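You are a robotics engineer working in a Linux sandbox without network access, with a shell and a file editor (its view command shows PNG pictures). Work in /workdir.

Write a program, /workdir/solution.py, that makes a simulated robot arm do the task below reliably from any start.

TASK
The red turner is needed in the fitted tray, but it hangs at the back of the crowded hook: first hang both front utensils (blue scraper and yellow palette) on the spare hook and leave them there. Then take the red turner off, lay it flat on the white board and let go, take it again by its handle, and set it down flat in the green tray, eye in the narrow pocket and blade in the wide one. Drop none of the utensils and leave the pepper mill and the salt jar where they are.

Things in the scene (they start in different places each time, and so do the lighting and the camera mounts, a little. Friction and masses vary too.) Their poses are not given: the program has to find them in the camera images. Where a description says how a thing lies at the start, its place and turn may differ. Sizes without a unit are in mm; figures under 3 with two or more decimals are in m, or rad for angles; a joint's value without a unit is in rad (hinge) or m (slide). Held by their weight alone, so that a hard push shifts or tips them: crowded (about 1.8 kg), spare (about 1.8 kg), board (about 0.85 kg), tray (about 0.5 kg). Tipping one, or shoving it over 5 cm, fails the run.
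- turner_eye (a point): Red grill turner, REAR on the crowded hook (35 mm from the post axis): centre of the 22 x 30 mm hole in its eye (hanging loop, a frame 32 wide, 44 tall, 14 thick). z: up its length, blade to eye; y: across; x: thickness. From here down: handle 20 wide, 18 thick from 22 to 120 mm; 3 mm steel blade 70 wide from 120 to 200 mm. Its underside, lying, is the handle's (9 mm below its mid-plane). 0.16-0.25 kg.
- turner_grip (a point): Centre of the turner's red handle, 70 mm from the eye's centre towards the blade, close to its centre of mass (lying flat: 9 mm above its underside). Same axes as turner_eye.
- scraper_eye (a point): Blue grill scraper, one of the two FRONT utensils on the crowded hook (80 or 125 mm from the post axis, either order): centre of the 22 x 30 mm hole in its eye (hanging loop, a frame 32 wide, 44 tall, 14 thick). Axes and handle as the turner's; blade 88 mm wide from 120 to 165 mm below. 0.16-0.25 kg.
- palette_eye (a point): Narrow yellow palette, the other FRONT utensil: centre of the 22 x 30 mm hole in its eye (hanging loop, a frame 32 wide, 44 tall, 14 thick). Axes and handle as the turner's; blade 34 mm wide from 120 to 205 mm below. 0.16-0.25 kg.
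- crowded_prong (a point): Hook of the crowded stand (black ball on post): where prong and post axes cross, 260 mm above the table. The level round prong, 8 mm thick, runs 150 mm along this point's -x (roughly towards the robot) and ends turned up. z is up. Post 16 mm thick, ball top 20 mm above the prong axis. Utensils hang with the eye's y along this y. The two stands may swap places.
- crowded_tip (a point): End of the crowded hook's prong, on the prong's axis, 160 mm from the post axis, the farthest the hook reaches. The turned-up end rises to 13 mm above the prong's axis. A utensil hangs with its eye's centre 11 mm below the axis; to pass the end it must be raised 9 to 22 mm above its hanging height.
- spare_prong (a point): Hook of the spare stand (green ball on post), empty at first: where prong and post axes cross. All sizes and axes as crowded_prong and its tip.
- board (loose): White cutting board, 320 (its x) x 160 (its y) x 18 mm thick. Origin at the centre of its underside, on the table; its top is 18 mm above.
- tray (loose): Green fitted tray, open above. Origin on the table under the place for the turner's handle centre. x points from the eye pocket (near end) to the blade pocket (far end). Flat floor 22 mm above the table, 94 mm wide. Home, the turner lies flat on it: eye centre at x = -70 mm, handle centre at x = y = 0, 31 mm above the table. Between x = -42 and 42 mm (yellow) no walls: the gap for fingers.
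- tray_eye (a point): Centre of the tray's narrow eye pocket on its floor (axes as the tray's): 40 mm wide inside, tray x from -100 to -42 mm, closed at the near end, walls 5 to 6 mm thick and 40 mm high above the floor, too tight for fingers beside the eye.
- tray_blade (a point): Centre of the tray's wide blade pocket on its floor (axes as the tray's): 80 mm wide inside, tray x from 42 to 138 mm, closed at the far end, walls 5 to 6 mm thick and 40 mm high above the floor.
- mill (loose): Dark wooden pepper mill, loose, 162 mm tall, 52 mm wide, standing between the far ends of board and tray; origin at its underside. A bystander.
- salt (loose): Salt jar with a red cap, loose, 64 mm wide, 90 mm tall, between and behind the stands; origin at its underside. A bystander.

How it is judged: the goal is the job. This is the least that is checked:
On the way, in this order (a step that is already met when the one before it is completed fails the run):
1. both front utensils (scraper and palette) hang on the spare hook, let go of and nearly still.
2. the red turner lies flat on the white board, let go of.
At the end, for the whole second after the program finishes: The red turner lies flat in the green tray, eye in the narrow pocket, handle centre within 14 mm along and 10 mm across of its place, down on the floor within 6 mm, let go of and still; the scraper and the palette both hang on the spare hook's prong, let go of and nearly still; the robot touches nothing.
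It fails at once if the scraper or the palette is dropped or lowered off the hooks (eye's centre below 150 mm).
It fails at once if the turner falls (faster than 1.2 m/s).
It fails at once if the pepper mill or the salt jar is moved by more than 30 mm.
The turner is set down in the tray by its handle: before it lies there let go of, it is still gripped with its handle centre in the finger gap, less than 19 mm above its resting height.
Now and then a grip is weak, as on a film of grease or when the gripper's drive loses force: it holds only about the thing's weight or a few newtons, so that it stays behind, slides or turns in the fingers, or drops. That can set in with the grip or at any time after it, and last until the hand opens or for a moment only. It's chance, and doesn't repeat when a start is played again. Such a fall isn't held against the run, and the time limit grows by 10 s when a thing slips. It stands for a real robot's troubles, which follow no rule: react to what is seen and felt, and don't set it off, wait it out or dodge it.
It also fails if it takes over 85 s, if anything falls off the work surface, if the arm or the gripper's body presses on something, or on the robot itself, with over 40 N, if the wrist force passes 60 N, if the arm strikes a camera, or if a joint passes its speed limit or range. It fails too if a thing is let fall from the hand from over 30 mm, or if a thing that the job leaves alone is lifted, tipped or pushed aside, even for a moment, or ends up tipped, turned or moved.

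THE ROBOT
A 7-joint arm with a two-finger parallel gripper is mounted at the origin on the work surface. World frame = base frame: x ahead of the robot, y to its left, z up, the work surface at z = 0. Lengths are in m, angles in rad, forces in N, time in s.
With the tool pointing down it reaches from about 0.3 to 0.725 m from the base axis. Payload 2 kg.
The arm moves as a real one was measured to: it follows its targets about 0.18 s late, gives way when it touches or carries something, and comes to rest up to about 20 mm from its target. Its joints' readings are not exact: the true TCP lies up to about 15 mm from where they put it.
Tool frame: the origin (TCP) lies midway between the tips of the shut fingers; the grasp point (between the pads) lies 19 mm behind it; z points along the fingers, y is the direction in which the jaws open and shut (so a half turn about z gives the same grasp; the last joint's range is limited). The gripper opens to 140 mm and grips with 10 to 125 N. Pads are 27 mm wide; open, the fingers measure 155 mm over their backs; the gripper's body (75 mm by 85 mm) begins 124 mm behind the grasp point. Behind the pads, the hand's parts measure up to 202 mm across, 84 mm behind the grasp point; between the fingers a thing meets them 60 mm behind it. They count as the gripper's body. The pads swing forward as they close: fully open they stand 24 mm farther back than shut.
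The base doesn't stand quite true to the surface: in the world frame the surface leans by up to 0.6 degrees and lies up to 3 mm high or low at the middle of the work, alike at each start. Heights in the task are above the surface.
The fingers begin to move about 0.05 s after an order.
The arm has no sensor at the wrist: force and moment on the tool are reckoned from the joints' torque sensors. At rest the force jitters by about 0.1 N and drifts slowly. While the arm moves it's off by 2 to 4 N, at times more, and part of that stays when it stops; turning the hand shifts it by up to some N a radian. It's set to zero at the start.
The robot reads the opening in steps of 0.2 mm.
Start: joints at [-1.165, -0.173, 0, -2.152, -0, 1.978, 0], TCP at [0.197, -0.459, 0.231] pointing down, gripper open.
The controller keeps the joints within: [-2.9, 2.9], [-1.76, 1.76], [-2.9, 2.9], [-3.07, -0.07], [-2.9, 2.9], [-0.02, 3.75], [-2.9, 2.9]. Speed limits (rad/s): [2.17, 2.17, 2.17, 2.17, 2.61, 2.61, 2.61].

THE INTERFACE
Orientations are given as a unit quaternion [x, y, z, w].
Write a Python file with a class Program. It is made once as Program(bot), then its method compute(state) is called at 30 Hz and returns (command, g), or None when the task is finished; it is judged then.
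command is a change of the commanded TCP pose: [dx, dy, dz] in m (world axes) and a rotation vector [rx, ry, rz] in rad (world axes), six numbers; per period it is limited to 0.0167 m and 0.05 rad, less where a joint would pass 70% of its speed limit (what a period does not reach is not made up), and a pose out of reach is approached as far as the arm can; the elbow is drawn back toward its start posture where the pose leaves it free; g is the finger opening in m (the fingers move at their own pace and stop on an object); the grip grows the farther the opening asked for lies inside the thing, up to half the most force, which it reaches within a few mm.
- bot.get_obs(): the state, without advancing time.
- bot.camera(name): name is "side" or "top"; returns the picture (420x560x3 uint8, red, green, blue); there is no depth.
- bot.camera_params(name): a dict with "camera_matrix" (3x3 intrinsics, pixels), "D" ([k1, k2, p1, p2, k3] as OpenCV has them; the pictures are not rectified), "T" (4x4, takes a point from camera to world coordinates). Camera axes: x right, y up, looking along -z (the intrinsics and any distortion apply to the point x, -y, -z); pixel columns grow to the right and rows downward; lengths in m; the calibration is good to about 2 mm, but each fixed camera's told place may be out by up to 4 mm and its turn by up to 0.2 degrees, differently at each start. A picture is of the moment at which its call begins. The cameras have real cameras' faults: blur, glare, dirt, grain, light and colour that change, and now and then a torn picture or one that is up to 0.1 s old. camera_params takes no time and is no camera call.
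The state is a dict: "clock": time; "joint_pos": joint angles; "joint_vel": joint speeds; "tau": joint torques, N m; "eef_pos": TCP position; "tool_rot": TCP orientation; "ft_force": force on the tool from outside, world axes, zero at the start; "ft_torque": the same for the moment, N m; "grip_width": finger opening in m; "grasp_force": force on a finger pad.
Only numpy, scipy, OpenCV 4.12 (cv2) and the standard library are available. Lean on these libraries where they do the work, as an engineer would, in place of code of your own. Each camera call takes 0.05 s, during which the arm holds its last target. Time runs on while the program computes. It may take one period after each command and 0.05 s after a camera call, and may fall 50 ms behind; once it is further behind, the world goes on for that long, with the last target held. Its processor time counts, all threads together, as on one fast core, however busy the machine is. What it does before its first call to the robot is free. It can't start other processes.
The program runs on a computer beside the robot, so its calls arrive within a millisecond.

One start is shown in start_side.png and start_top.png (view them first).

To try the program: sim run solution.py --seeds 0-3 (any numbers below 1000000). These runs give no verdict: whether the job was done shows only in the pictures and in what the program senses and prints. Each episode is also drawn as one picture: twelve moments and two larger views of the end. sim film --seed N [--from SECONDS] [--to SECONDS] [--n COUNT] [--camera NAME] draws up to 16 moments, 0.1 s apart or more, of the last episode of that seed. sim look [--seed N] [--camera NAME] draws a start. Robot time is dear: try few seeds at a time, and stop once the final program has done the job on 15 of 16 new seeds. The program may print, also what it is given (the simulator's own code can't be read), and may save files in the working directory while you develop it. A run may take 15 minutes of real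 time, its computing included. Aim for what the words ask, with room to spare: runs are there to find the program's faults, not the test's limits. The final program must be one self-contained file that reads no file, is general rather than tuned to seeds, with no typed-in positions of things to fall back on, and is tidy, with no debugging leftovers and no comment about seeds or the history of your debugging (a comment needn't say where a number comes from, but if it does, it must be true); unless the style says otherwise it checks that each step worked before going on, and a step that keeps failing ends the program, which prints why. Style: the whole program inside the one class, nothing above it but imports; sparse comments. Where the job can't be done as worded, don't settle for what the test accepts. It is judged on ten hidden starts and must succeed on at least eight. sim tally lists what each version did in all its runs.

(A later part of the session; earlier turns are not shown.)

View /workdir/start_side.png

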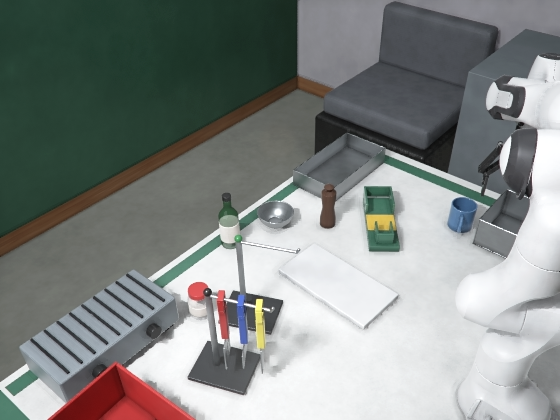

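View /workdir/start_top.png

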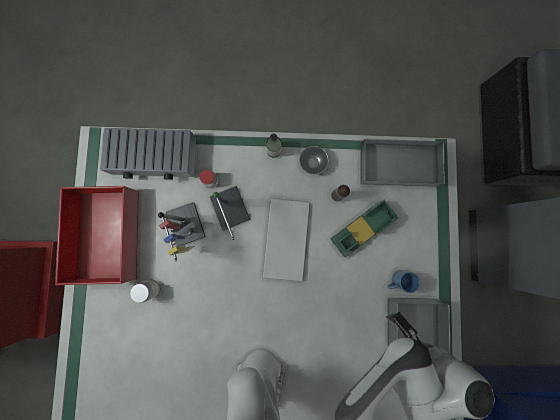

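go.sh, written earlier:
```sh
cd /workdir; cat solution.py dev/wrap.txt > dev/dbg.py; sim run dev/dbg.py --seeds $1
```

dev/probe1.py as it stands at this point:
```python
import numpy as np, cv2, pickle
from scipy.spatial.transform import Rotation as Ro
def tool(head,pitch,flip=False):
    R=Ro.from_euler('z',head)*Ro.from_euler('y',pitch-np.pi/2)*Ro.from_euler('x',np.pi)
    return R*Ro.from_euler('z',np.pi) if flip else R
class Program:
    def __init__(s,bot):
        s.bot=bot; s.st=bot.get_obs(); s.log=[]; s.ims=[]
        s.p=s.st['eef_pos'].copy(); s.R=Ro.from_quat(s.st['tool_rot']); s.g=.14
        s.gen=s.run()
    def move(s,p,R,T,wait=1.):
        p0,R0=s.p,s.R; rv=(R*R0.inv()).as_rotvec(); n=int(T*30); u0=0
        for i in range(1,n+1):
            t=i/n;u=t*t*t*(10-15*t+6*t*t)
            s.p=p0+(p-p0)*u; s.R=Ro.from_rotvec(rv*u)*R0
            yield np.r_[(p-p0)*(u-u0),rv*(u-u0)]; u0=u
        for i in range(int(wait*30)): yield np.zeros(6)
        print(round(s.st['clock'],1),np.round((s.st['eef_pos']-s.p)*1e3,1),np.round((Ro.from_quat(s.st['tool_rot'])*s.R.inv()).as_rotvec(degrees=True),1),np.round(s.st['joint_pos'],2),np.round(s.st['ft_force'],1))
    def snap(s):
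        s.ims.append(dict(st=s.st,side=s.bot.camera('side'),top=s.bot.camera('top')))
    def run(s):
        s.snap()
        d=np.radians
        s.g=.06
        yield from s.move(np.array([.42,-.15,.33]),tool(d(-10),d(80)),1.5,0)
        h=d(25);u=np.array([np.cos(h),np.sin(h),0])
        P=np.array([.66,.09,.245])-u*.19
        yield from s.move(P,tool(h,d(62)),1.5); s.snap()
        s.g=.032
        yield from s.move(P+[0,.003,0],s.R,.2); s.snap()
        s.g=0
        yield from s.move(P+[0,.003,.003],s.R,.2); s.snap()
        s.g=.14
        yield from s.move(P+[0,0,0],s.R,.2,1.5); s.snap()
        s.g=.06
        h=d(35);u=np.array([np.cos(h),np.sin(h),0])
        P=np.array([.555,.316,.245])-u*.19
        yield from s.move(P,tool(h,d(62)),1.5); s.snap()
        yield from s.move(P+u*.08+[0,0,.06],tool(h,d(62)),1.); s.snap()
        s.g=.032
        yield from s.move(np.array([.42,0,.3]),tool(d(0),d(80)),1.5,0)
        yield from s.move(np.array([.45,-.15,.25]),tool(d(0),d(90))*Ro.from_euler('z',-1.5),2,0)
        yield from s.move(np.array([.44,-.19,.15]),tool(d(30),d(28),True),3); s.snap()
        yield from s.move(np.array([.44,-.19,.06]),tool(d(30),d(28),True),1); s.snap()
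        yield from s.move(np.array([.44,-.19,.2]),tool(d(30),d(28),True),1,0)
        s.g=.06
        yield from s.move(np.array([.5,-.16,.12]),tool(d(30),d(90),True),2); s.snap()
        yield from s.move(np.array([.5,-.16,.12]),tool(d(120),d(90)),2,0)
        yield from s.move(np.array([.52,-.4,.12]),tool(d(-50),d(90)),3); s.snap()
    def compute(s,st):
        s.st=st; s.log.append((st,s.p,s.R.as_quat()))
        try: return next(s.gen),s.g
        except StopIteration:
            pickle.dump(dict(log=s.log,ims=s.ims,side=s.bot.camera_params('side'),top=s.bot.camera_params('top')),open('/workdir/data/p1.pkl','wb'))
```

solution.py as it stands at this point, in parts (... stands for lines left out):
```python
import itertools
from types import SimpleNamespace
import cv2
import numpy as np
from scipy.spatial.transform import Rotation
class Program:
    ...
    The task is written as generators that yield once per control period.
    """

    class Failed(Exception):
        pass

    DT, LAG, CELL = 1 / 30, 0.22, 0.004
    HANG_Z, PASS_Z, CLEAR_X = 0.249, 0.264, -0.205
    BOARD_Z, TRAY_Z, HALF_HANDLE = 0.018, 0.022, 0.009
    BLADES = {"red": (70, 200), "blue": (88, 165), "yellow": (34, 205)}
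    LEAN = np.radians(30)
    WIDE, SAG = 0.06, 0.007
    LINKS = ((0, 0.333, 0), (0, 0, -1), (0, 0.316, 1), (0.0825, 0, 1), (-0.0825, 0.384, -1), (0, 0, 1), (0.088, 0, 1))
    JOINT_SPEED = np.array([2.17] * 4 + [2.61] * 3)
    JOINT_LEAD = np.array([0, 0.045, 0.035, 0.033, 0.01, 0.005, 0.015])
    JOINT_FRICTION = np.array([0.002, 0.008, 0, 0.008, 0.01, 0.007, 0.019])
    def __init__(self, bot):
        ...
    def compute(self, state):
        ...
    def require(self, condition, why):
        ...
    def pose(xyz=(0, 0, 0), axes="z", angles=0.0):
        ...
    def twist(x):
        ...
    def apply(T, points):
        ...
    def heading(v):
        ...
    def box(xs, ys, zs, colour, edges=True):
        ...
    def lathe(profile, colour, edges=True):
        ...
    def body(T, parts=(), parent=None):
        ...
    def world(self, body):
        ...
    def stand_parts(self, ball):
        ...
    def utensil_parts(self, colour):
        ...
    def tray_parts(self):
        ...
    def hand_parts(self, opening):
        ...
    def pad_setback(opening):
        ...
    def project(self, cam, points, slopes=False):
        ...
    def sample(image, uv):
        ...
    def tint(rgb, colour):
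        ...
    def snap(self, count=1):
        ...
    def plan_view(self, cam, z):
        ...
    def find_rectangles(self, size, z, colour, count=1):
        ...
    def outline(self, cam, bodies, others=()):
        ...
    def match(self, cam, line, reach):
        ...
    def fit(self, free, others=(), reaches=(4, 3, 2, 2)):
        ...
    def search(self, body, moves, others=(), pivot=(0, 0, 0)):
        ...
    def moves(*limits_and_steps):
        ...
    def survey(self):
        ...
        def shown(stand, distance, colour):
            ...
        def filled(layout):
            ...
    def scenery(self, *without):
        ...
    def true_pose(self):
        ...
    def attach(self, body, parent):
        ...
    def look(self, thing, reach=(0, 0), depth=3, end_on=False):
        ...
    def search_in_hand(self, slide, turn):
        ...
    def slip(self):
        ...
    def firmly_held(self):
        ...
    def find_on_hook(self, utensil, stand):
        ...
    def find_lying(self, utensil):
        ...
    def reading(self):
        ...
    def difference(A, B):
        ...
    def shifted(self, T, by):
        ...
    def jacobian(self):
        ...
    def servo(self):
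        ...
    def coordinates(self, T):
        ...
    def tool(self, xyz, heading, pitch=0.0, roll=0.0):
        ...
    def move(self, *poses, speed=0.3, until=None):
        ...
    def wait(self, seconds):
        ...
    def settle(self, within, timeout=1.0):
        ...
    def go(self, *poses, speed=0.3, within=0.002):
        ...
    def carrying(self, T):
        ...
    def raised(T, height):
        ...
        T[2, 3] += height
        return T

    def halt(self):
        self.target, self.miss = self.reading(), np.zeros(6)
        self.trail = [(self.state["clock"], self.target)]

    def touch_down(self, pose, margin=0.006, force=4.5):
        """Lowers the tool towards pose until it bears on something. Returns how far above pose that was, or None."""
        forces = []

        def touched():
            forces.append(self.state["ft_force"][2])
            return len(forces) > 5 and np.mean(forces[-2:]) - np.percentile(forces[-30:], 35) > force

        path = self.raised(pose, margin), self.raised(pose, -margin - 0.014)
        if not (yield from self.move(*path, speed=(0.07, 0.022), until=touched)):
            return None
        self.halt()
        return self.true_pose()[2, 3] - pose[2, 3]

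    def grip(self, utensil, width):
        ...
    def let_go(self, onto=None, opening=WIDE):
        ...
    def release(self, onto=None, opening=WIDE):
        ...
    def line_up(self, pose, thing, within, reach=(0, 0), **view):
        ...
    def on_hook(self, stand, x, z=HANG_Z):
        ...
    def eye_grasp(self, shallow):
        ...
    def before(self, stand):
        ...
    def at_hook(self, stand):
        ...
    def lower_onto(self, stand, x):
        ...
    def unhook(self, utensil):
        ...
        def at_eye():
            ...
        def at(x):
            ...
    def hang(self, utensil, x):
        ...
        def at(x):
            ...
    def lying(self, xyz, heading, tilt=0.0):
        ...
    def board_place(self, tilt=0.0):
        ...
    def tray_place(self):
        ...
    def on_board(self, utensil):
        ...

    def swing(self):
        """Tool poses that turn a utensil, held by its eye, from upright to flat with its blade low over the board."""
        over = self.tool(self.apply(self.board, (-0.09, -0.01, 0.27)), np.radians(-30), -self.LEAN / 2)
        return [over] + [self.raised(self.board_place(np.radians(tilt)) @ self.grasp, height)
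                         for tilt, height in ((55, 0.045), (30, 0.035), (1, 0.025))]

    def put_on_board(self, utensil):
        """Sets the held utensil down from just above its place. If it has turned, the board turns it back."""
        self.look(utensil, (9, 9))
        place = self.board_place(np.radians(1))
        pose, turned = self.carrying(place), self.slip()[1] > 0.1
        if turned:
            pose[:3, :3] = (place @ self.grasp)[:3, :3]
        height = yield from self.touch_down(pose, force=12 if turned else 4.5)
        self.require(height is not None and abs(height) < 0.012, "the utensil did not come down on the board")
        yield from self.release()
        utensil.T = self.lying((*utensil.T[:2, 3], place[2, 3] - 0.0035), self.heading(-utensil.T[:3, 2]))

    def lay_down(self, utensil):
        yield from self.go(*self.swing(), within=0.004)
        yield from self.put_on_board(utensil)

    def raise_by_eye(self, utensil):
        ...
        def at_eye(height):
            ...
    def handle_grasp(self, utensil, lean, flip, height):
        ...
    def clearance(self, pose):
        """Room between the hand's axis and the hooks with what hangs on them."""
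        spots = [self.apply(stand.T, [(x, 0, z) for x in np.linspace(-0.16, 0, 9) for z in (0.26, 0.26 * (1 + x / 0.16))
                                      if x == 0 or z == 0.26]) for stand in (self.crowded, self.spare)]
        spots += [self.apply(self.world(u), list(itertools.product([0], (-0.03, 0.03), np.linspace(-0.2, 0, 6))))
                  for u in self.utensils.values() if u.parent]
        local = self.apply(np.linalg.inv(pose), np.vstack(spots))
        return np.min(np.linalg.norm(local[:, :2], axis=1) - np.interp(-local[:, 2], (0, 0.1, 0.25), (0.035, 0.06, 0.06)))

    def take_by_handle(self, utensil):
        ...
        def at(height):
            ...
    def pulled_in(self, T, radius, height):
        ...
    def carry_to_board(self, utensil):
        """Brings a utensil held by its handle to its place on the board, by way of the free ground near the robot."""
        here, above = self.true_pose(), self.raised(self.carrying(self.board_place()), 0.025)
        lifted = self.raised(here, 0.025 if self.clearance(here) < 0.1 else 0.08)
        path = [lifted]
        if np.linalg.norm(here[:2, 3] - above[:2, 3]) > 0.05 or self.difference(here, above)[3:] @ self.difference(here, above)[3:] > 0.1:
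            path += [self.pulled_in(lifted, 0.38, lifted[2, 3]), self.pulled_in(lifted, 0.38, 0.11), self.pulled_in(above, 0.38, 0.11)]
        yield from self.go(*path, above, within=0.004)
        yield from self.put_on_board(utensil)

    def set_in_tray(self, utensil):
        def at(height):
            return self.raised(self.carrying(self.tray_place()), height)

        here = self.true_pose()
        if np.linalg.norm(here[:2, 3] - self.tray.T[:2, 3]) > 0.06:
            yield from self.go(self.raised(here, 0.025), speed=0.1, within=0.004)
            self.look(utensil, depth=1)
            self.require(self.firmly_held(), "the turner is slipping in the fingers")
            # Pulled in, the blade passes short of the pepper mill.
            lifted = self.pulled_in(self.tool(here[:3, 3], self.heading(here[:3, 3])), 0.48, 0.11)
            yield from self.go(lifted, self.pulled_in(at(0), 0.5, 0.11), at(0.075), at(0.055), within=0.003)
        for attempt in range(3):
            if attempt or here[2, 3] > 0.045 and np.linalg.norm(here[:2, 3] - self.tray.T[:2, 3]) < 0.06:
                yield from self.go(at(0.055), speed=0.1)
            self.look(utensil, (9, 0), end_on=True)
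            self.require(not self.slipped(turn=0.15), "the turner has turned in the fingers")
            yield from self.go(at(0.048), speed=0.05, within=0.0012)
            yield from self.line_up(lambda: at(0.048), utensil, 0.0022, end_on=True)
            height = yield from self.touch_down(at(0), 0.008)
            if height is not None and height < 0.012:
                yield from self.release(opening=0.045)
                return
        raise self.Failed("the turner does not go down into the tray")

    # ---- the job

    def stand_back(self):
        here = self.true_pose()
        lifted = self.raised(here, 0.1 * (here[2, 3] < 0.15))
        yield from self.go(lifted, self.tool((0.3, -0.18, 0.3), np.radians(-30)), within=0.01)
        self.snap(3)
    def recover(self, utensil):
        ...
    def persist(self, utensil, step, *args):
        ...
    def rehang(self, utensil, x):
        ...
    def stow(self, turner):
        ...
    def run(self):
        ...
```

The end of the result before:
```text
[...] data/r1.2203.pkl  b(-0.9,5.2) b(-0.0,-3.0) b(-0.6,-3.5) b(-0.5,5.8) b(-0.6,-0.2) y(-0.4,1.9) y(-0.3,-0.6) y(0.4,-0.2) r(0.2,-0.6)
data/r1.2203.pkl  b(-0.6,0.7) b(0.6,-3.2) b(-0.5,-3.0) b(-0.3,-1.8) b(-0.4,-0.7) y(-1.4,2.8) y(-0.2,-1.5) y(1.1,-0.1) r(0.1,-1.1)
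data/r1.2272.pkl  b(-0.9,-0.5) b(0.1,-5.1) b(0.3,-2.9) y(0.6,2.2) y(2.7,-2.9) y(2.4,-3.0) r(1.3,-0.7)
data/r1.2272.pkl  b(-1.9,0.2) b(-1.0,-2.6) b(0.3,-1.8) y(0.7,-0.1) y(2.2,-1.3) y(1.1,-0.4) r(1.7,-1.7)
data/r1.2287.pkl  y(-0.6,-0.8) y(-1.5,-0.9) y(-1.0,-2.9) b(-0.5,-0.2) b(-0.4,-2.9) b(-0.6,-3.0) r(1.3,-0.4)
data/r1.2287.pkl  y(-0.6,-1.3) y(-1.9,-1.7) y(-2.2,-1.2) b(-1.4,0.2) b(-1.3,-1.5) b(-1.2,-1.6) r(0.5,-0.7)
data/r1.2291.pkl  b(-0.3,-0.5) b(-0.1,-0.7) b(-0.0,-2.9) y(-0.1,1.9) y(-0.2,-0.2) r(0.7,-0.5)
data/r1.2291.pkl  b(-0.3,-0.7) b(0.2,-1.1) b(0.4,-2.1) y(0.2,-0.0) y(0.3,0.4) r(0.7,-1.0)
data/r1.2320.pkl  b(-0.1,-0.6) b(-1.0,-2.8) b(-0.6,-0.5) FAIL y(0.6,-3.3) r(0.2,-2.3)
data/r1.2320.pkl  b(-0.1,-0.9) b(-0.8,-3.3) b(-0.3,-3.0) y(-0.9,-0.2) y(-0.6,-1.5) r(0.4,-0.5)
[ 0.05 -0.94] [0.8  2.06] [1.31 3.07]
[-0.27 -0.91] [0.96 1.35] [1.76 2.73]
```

```bash
cd /workdir; python3 - <<'E'
s=open('solution.py').read()
def rep(a,b,n=1):
    global s
    assert s.count(a)>=1,a
    s=s.replace(a,b)
def between(a,b,new):
    global s
    i=s.index(a);j=s.index(b,i) if b else len(s);s=s[:i]+new+s[j:]
rep("0.249, 0.264,","0.249, 0.2655,")
between("    def set_in_tray","    # ---- the job",'''    def set_in_tray(self, turner):
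        def at(height):
            return self.raised(self.carrying(self.tray_place()), height)

        here = self.true_pose()
        path = [self.raised(here, 0.06)]
        if np.linalg.norm(here[:2, 3] - self.tray.T[:2, 3]) > 0.1:
            yield from self.go(self.raised(here, 0.025), speed=0.1, within=0.004)
            self.look(turner, depth=0.5)
            self.require(self.firmly_held(), "the turner is slipping in the fingers")
            # Pulled in, the blade passes short of the pepper mill.
            radial = self.tool(here[:3, 3], self.heading(here[:3, 3]))
            path = [self.pulled_in(radial, 0.48, 0.11), self.pulled_in(at(0), 0.5, 0.11)]
        yield from self.go(*path, at(0.075), at(0.058), within=0.003)
        for _ in range(2):
            self.look(turner, (12, 0), 0.3, end_on=True)
            seat = turner.T
            self.search_in_hand(0, 84)
            self.require(self.slip()[1] < 0.22, "the turner has turned in the fingers")
            turner.T = seat
            yield from self.go(at(0.052), speed=0.03, within=0.0015)
            yield from self.line_up(lambda: at(0.052), turner, 0.0025, depth=0.3, end_on=True)
            height = yield from self.touch_down(at(0), 0.008, speed=0.032)
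            if height is not None and height < 0.012:
                yield from self.release(opening=0.045)
                return
            yield from self.go(at(0.058), speed=0.1)
        raise self.Failed("the turner does not go down into the tray")

''')
rep("margin=0.006, force=4.5):","margin=0.006, force=4.5, speed=0.06):");rep("speed=(0.07, 0.022)","speed=(speed, 0.022)")
rep('''    def put_on_board(self, utensil):''','''    def put_on_board(self, utensil, **view):''')
rep("        self.look(utensil, (9, 9))\n        place","        self.look(utensil, **view)\n        place")
rep('''        yield from self.go(*self.swing(), within=0.004)
        yield from self.put_on_board(utensil)''','''        yield from self.go(*self.swing(), within=0.004)
        yield from self.put_on_board(utensil, reach=(12, 12))''')
between("        here, above = self.true_pose(), self.raised(self.carrying(self.board_place","    def set_in_tray",'''        here, above = self.true_pose(), self.raised(self.board_place() @ self.grasp, 0.025)
        way, path = self.difference(above, here), []
        if np.linalg.norm(way[:2]) > 0.05 or np.linalg.norm(way[3:]) > 0.3:
            lifted = self.raised(here, 0.025 if self.clearance(here) < 0.1 else max(0, 0.11 - here[2, 3]))
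            path = [lifted, self.pulled_in(lifted, 0.4, lifted[2, 3]), self.pulled_in(lifted, 0.4, 0.11),
                    self.pulled_in(above, 0.4, 0.11), self.raised(above, 0.02)]
        yield from self.go(*path, above, within=0.004)
        yield from self.put_on_board(utensil, reach=(12, 0), depth=0.5)

''')
between("        spots = [self.apply(stand.T, [(x, 0, z)","        spots += ",'''        hook = [(x, 0, 0.26) for x in np.linspace(-0.16, 0, 9)] + [(0, 0, z) for z in np.linspace(0, 0.28, 9)]
        spots = [self.apply(stand.T, hook) for stand in (self.crowded, self.spare)]
''')
rep("for u in self.utensils.values() if u.parent]","for u in self.utensils.values() if u.parent and u is not self.held]")
open('solution.py','w').write(s)
w=open('dev/wrap.txt').read().replace("        s.log.append(","""        if INJECT and r is not None:
            s.n=getattr(s,'n',0)
            if s.n or INJECT[0] in s.where(): s.n+=1
            if INJECT[1]*30<=s.n<INJECT[1]*30+6: r=(r[0],s.gripped+.004); print('inject',round(st['clock'],2))
        s.log.append(""")+"INJECT=None\n";open('dev/wrap.txt','w').write(w)
open('dev/go.sh','w').write('cd /workdir; cat solution.py dev/wrap.txt > dev/dbg.py; [ -n "$2" ] && echo "INJECT=$2" >> dev/dbg.py; sim run dev/dbg.py --seeds $1\n')
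E
bash dev/go.sh 7 | cut -c1-170; bash dev/go.sh 12 "('hang/go/move',0.6)" | cut -c1-170
```

```text
seed 7: stopped at 85.00 s: out of time (85.0 s, 0.44 s of it while the program computed)
  peaks (forces smoothed over 0.04 s; joint_speed as a share of its limit): {'wrist_N': 8.89, 'joint_speed': 0.69}
  printed:
    key 1.2111
      0.0 #0 survey<run<compute [90 94 79 93 87 94  0  0  0  0] 
      0.0 #1 survey<run<compute [93 96 93 95 89 94  0  0  0  0 93 77 94 82 96 90] 
      4.3 #2 look<unhook<rehang [90 87 94 86] off [-0.5  0.7 -5.8] [ 0.  -0.   0.2] yellow [-122.6   -0.4  249.2] [13.8 -0.1  0. ]
      6.2 #3 look<line_up<unhook [62 64 90 75] off [-0.5  0.3 -5.2] [-0.  0.  0.] yellow [-122.5    0.3  249.2] [16.   0.1 -0.1]
      8.0 #4 look<unhook<rehang [ 0 78 85 69] off [-0.3  0.5 -5.4] [0.2 0.1 0.2] yellow [  6.2  -0.  -15.2] [ -0.  -30.4 180. ]
     11.6 #5 look<line_up<hang [79 82 79 64] off [ 0.   4.7 -5.9] [-0.   0.   0.1] yellow [  6.3  -0.  -15.9] [ -0.  -30.5 180. ]
     12.6 #6 look<line_up<hang [78 80 83 80] off [ 0.1  5.1 -5.8] [-0.1  0.   0.1] yellow [  6.8   0.  -16.7] [ -0.  -30.1 180. ]
     15.2 touch 0.5
     16.7 #7 find_on_hook<hang<rehang [95 73]  yellow [-70.1  -2.2 249.4] [3.9 0.3 0.4]
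     19.9 #8 look<line_up<unhook [ 0 62 93 75] off [-0.5  0.2 -5.3] [ 0. -0.  0.] blue [-79.5  -0.3 249. ] [15.6 -0.   0.2]
     21.7 #9 look<unhook<rehang [ 0 77 84 79] off [-0.2  0.5 -5.3] [0.2 0.1 0.2] blue [  5.5  -0.  -15.5] [ -0.  -30.7 180. ]
     25.3 #10 look<line_up<hang [78 80 84 64] off [ 0.4  5.2 -6. ] [-0.1  0.1  0.1] blue [  6.1  -0.  -17. ] [ -0.  -30.5 180. ]
     27.7 touch 0.2
     28.8 #11 find_on_hook<hang<rehang [94 69]  blue [-117.8   -1.1  249.3] [ 2.5 -0.1  0. ]
     32.3 #12 look<line_up<unhook [57 57 91 79] off [-0.2  0.5 -6.1] [-0. -0. -0.] red [-35.   -0.  248.9] [13.3 -0.4 -0.2]
     34.4 #13 look<unhook<stow [ 0 77 80 76] off [ 0.2  0.7 -5.6] [0.5 0.2 0.3] red [  0.3  -0.  -16.5] [  0.  -30.3 180. ]
     41.3 #14 look<put_on_board<lay_down [88 81 82 93] off [ 5.6  3.8 -4. ] [ 0.  -0.1 -0. ] red [  3.    0.  -17.3] [ -0.  -29.2 180. ]
     42.6 touch 1.0
     47.7 touch 2.9
     48.8 #15 look<line_up<take_by_handle [88  0 89  0] off [ 1.8  5.5 -7. ] [-0.  -0.   0.1] red [ 456.6 -139.4   27. ] [-0.  0.]
     49.7 #16 look<line_up<take_by_handle [89  0 87  0] off [ 2.1  5.6 -7. ] [-0.   0.1  0.1] red [ 456.6 -139.5   27. ] [-0.  0.]
     51.2 #17 look<set_in_tray<stow [77  0 90  0] off [ 2.2  5.4 -7. ] [0.1 0.  0.1] red [  2.6   0.  -69.3] [ 0. -1.]
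     53.7 #18 look<set_in_tray<stow [61  0 88  0] off [ 4.9  4.7 -7. ] [-0.  0.  0.] red [  2.6   0.  -69.3] [ 0. -1.]
     54.5 #19 look<line_up<set_in_tray [58  0 88  0] off [ 2.2  8.3 -7.1] [-0.2 -0.   0.1] red [  2.6   0.  -69.3] [ 0. -1.]
     55.8 #20 look<line_up<set_in_tray [54  0 85  0] off [ 0.7 11.  -7.2] [-0.2 -0.1  0. ] red [  2.5   0.  -69.3] [ 0. -1.]
     57.0 #21 look<line_up<set_in_tray [59  0 91  0] off [ 3.5  6.4 -7. ] [ 0.1  0.1 -0.1] red [  2.5   0.  -69.3] [ 0. -1.]
     58.3 #22 look<line_up<set_in_tray [62  0 91  0] off [ 1.7  9.5 -7.1] [-0.3 -0.1 -0. ] red [  2.5  -0.  -69.3] [-0. -1.]
    red utensil: the hand would not line up
     62.3 #23 look<put_on_board<carry_to_board [82  0 88  0] off [ 2.7  4.3 -7.2] [0.  0.1 0.2] red [  1.6   0.  -69.1] [ 0.  -0.5]
     63.7 touch -5.4
     66.3 touch -0.5
     67.5 #24 look<line_up<take_by_handle [89  0 84  0] off [ 2.   5.9 -6.8] [-0.   0.1  0.1] red [ 456.  -138.1   27. ] [-0. -0.]
     68.7 #25 look<set_in_tray<stow [84  0 92  0] off [ 1.9  5.3 -6.8] [0.1 0.1 0.1] red [  5.1   0.  -71.4] [ 0.  -0.8]
     71.3 #26 look<set_in_tray<stow [55  0 91  0] off [ 4.3  5.4 -6.8] [-0.1  0.   0.1] red [  5.1   0.  -71.4] [ 0.  -0.8]
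     72.4 #27 look<line_up<set_in_tray [54  0 91  0] off [ 1.6  9.7 -6.9] [-0.3 -0.1 -0.1] red [  5.1   0.  -71.4] [ 0.  -0.8]
     73.4 #28 look<line_up<set_in_tray [62  0 91  0] off [ 3.6  6.7 -6.8] [ 0.   0.1 -0.1] red [  5.1   0.  -71.4] [ 0.  -0.8]
     74.6 #29 look<line_up<set_in_tray [58  0 88  0] off [ 0.6 10.8 -6.9] [-0.3 -0.1 -0.1] red [  5.1   0.  -71.4] [-0.  -0.8]
     75.9 #30 look<line_up<set_in_tray [62  0 90  0] off [ 3.9  6.3 -6.8] [ 0.1  0.1 -0.1] red [  5.1   0.  -71.4] [ 0.  -0.8]
    red utensil: the hand would not line up
     80.3 #31 look<put_on_board<carry_to_board [84  0 95  0] off [ 1.8  5.1 -6.8] [0.1 0.1 0. ] red [  4.9   0.  -71.2] [ 0. -1.]
     81.5 touch -4.3
     84.1 touch -0.1
seed 7 drawn, picture: /workdir/pics/film_28_7.png
1 run
seed 12: stopped at 85.00 s: out of time (85.0 s, 0.74 s of it while the program computed)
  peaks (forces smoothed over 0.04 s; joint_speed as a share of its limit): {'wrist_N': 11.91, 'joint_speed': 0.77}
  printed:
    key 1.2225
      0.0 #0 survey<run<compute [72 94 82 93 84 88  0  0  0  0] 
      0.0 #1 survey<run<compute [83 96 87 96 85 87  0  0  0  0 92 86 94 90 82 87] 
      4.4 #2 look<unhook<rehang [75 86 92 86] off [ 2.9  0.3 -4.6] [ 0.  0. -0.] yellow [-123.     0.4  249.1] [14.5 -0.  -0.2]
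      5.9 #3 look<line_up<unhook [50 70 91 75] off [ 3.7 -0.  -5. ] [ 0. -0. -0.] yellow [-123.1    0.3  249.1] [15.9 -0.3 -0.2]
      7.7 #4 look<unhook<rehang [ 0 73 75 58] off [ 3.3 -0.2 -4.2] [0.1 0.1 0.1] yellow [  7.5  -0.  -16. ] [ -0.  -30.3 180. ]
    inject 9.54
    inject 9.57
    inject 9.61
      9.6 WEAK True 11 persist/rehang/hang/go/move
    inject 9.64
    inject 9.68
    inject 9.71
    yellow utensil: the utensil has left the fingers
     12.1 #5 find_on_hook<<genexpr><recover [33 23]  yellow [-107.6   -2.1  249.1] [ 1.1 -3.  -1.9]
     12.1 #6 find_on_hook<<genexpr><recover [0 0]  yellow [-68.   0. 249.] [0. 0. 0.]
     12.1 #7 find_lying<recover<persist [58 55]  yellow [499.1  75.1  12.8] [ 1.3 15.2]
     12.1 #8 find_lying<recover<persist [92 90]  yellow [535.3 -16.3  21.8] [-3.7  0.2]
     17.6 touch -11.6
     18.9 #9 look<line_up<take_by_handle [86 56 82 90] off [-2.   5.9  5.1] [ 0.  -0.   0.1] yellow [534.9 -16.1  21.8] [-3.7  0.2]
     19.6 #10 look<line_up<take_by_handle [86 49 88 90] off [-2.4  6.6  4.8] [ 0.  -0.   0.1] yellow [534.8 -16.2  21.8] [-3.7  0.2]
     20.1 WEAK False 63 persist/rehang/carry_to_board/go/move
     23.4 #11 look<put_on_board<carry_to_board [57 15 83 44] off [8.1 4.9 2.4] [-0.1  0.2  0.1] yellow [ -0.8   0.  -66.2] [0.  7.5]
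     24.7 touch 0.4
     28.9 #12 look<raise_by_eye<rehang [84 86 81 90] off [ 8.1  0.4 -3.9] [-0.  -0.  -0.1] yellow [ 462.1 -145.4   27. ] [ 0. -0.]
     30.2 touch -3.4
     36.6 #13 look<line_up<hang [75 73 88 78] off [ 3.2  3.7 -5. ] [-0.   0.1  0.1] yellow [ -3.2  -0.  -18.4] [ -0.  -29.1 180. ]
     37.4 #14 look<line_up<hang [70 73 92 86] off [ 3.8  3.4 -5.5] [-0.   0.   0.1] yellow [ -3.   -0.  -18.4] [ -0.  -29.1 180. ]
     40.1 touch 0.4
     41.5 #15 find_on_hook<hang<rehang [94 82]  yellow [-67.6  -2.2 249.4] [ 0.1 -0.3  0.2]
     44.2 #16 look<line_up<unhook [20 62 91 73] off [ 3.   0.2 -6.1] [-0. -0.  0.] blue [-82.1   0.  249. ] [13.  -0.2 -0.8]
     46.0 #17 look<unhook<rehang [ 0 77 83 75] off [ 2.4  1.3 -8.2] [-0.1 -0.   0.2] blue [  6.1   0.  -19.8] [  -0.   -30.3 -180. ]
     49.3 #18 look<line_up<hang [71 80 87 69] off [ 3.6  3.2 -6.5] [0.1 0.1 0.2] blue [  6.1  -0.  -17.2] [ -0.  -30.1 180. ]
     51.6 touch 0.4
     52.7 #19 find_on_hook<hang<rehang [96 81]  blue [-116.9   -1.5  249.3] [9.6 0.5 0.7]
     56.0 #20 look<line_up<unhook [40 57 89 75] off [ 3.4  0.2 -6.4] [-0. -0. -0.] red [-32.4   0.5 249.1] [ 5.8  0.2 -0.8]
     58.2 #21 look<unhook<stow [ 0 77 79 81] off [ 3.6  0.2 -6.2] [0.  0.  0.2] red [  2.5   0.  -16.7] [  -0.   -30.3 -180. ]
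     65.0 #22 look<put_on_board<lay_down [88 75 90 92] off [ 7.7 -0.2 -4.5] [ 0.1  0.1 -0.1] red [  4.5   0.  -16.3] [ -0. -29. 180.]
     66.4 touch 1.8
     71.3 touch 2.4
     72.5 #23 look<line_up<take_by_handle [84  0 93  0] off [ 4.7  2.9 -7. ] [-0.   0.   0.1] red [ 459.7 -144.5   27. ] [-0. -0.]
     73.3 #24 look<line_up<take_by_handle [88  0 93  0] off [ 5.   3.4 -7. ] [ 0.   0.  -0.1] red [ 459.6 -144.1   27. ] [-0. -0.]
     74.7 #25 look<set_in_tray<stow [76  0 92  0] off [ 3.8  2.8 -7. ] [-0.   0.   0.1] red [  2.9  -0.  -67.2] [-0.  -0.9]
     77.3 #26 look<set_in_tray<stow [77  0 74  0] off [ 9.8 -1.6 -6.9] [ 0.2  0.1 -0.1] red [  2.9   0.  -67.2] [ 0.  -0.9]
     78.1 #27 look<line_up<set_in_tray [80  0 83  0] off [ 6.9  3.  -7. ] [-0.2 -0.1  0. ] red [  2.9   0.  -67.2] [ 0.  -0.9]
     79.4 #28 look<line_up<set_in_tray [69  0 78  1] off [ 4.   8.  -7.2] [-0.3 -0.2 -0.2] red [  2.9   0.  -67.2] [ 0.  -0.9]
     80.5 #29 look<line_up<set_in_tray [52  0 73  1] off [-0.1 15.4 -7.3] [-0.3 -0.1 -0.2] red [  2.9   0.  -67.2] [-0.  -0.9]
     81.4 #30 look<line_up<set_in_tray [54  6 68  0] off [-5.1 24.1 -7.5] [-0.3 -0.2 -0.1] red [  2.9   0.  -67.2] [-0.  -0.9]
    red utensil: the hand would not line up
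seed 12 drawn, picture: /workdir/pics/film_29_12.png
1 run
```

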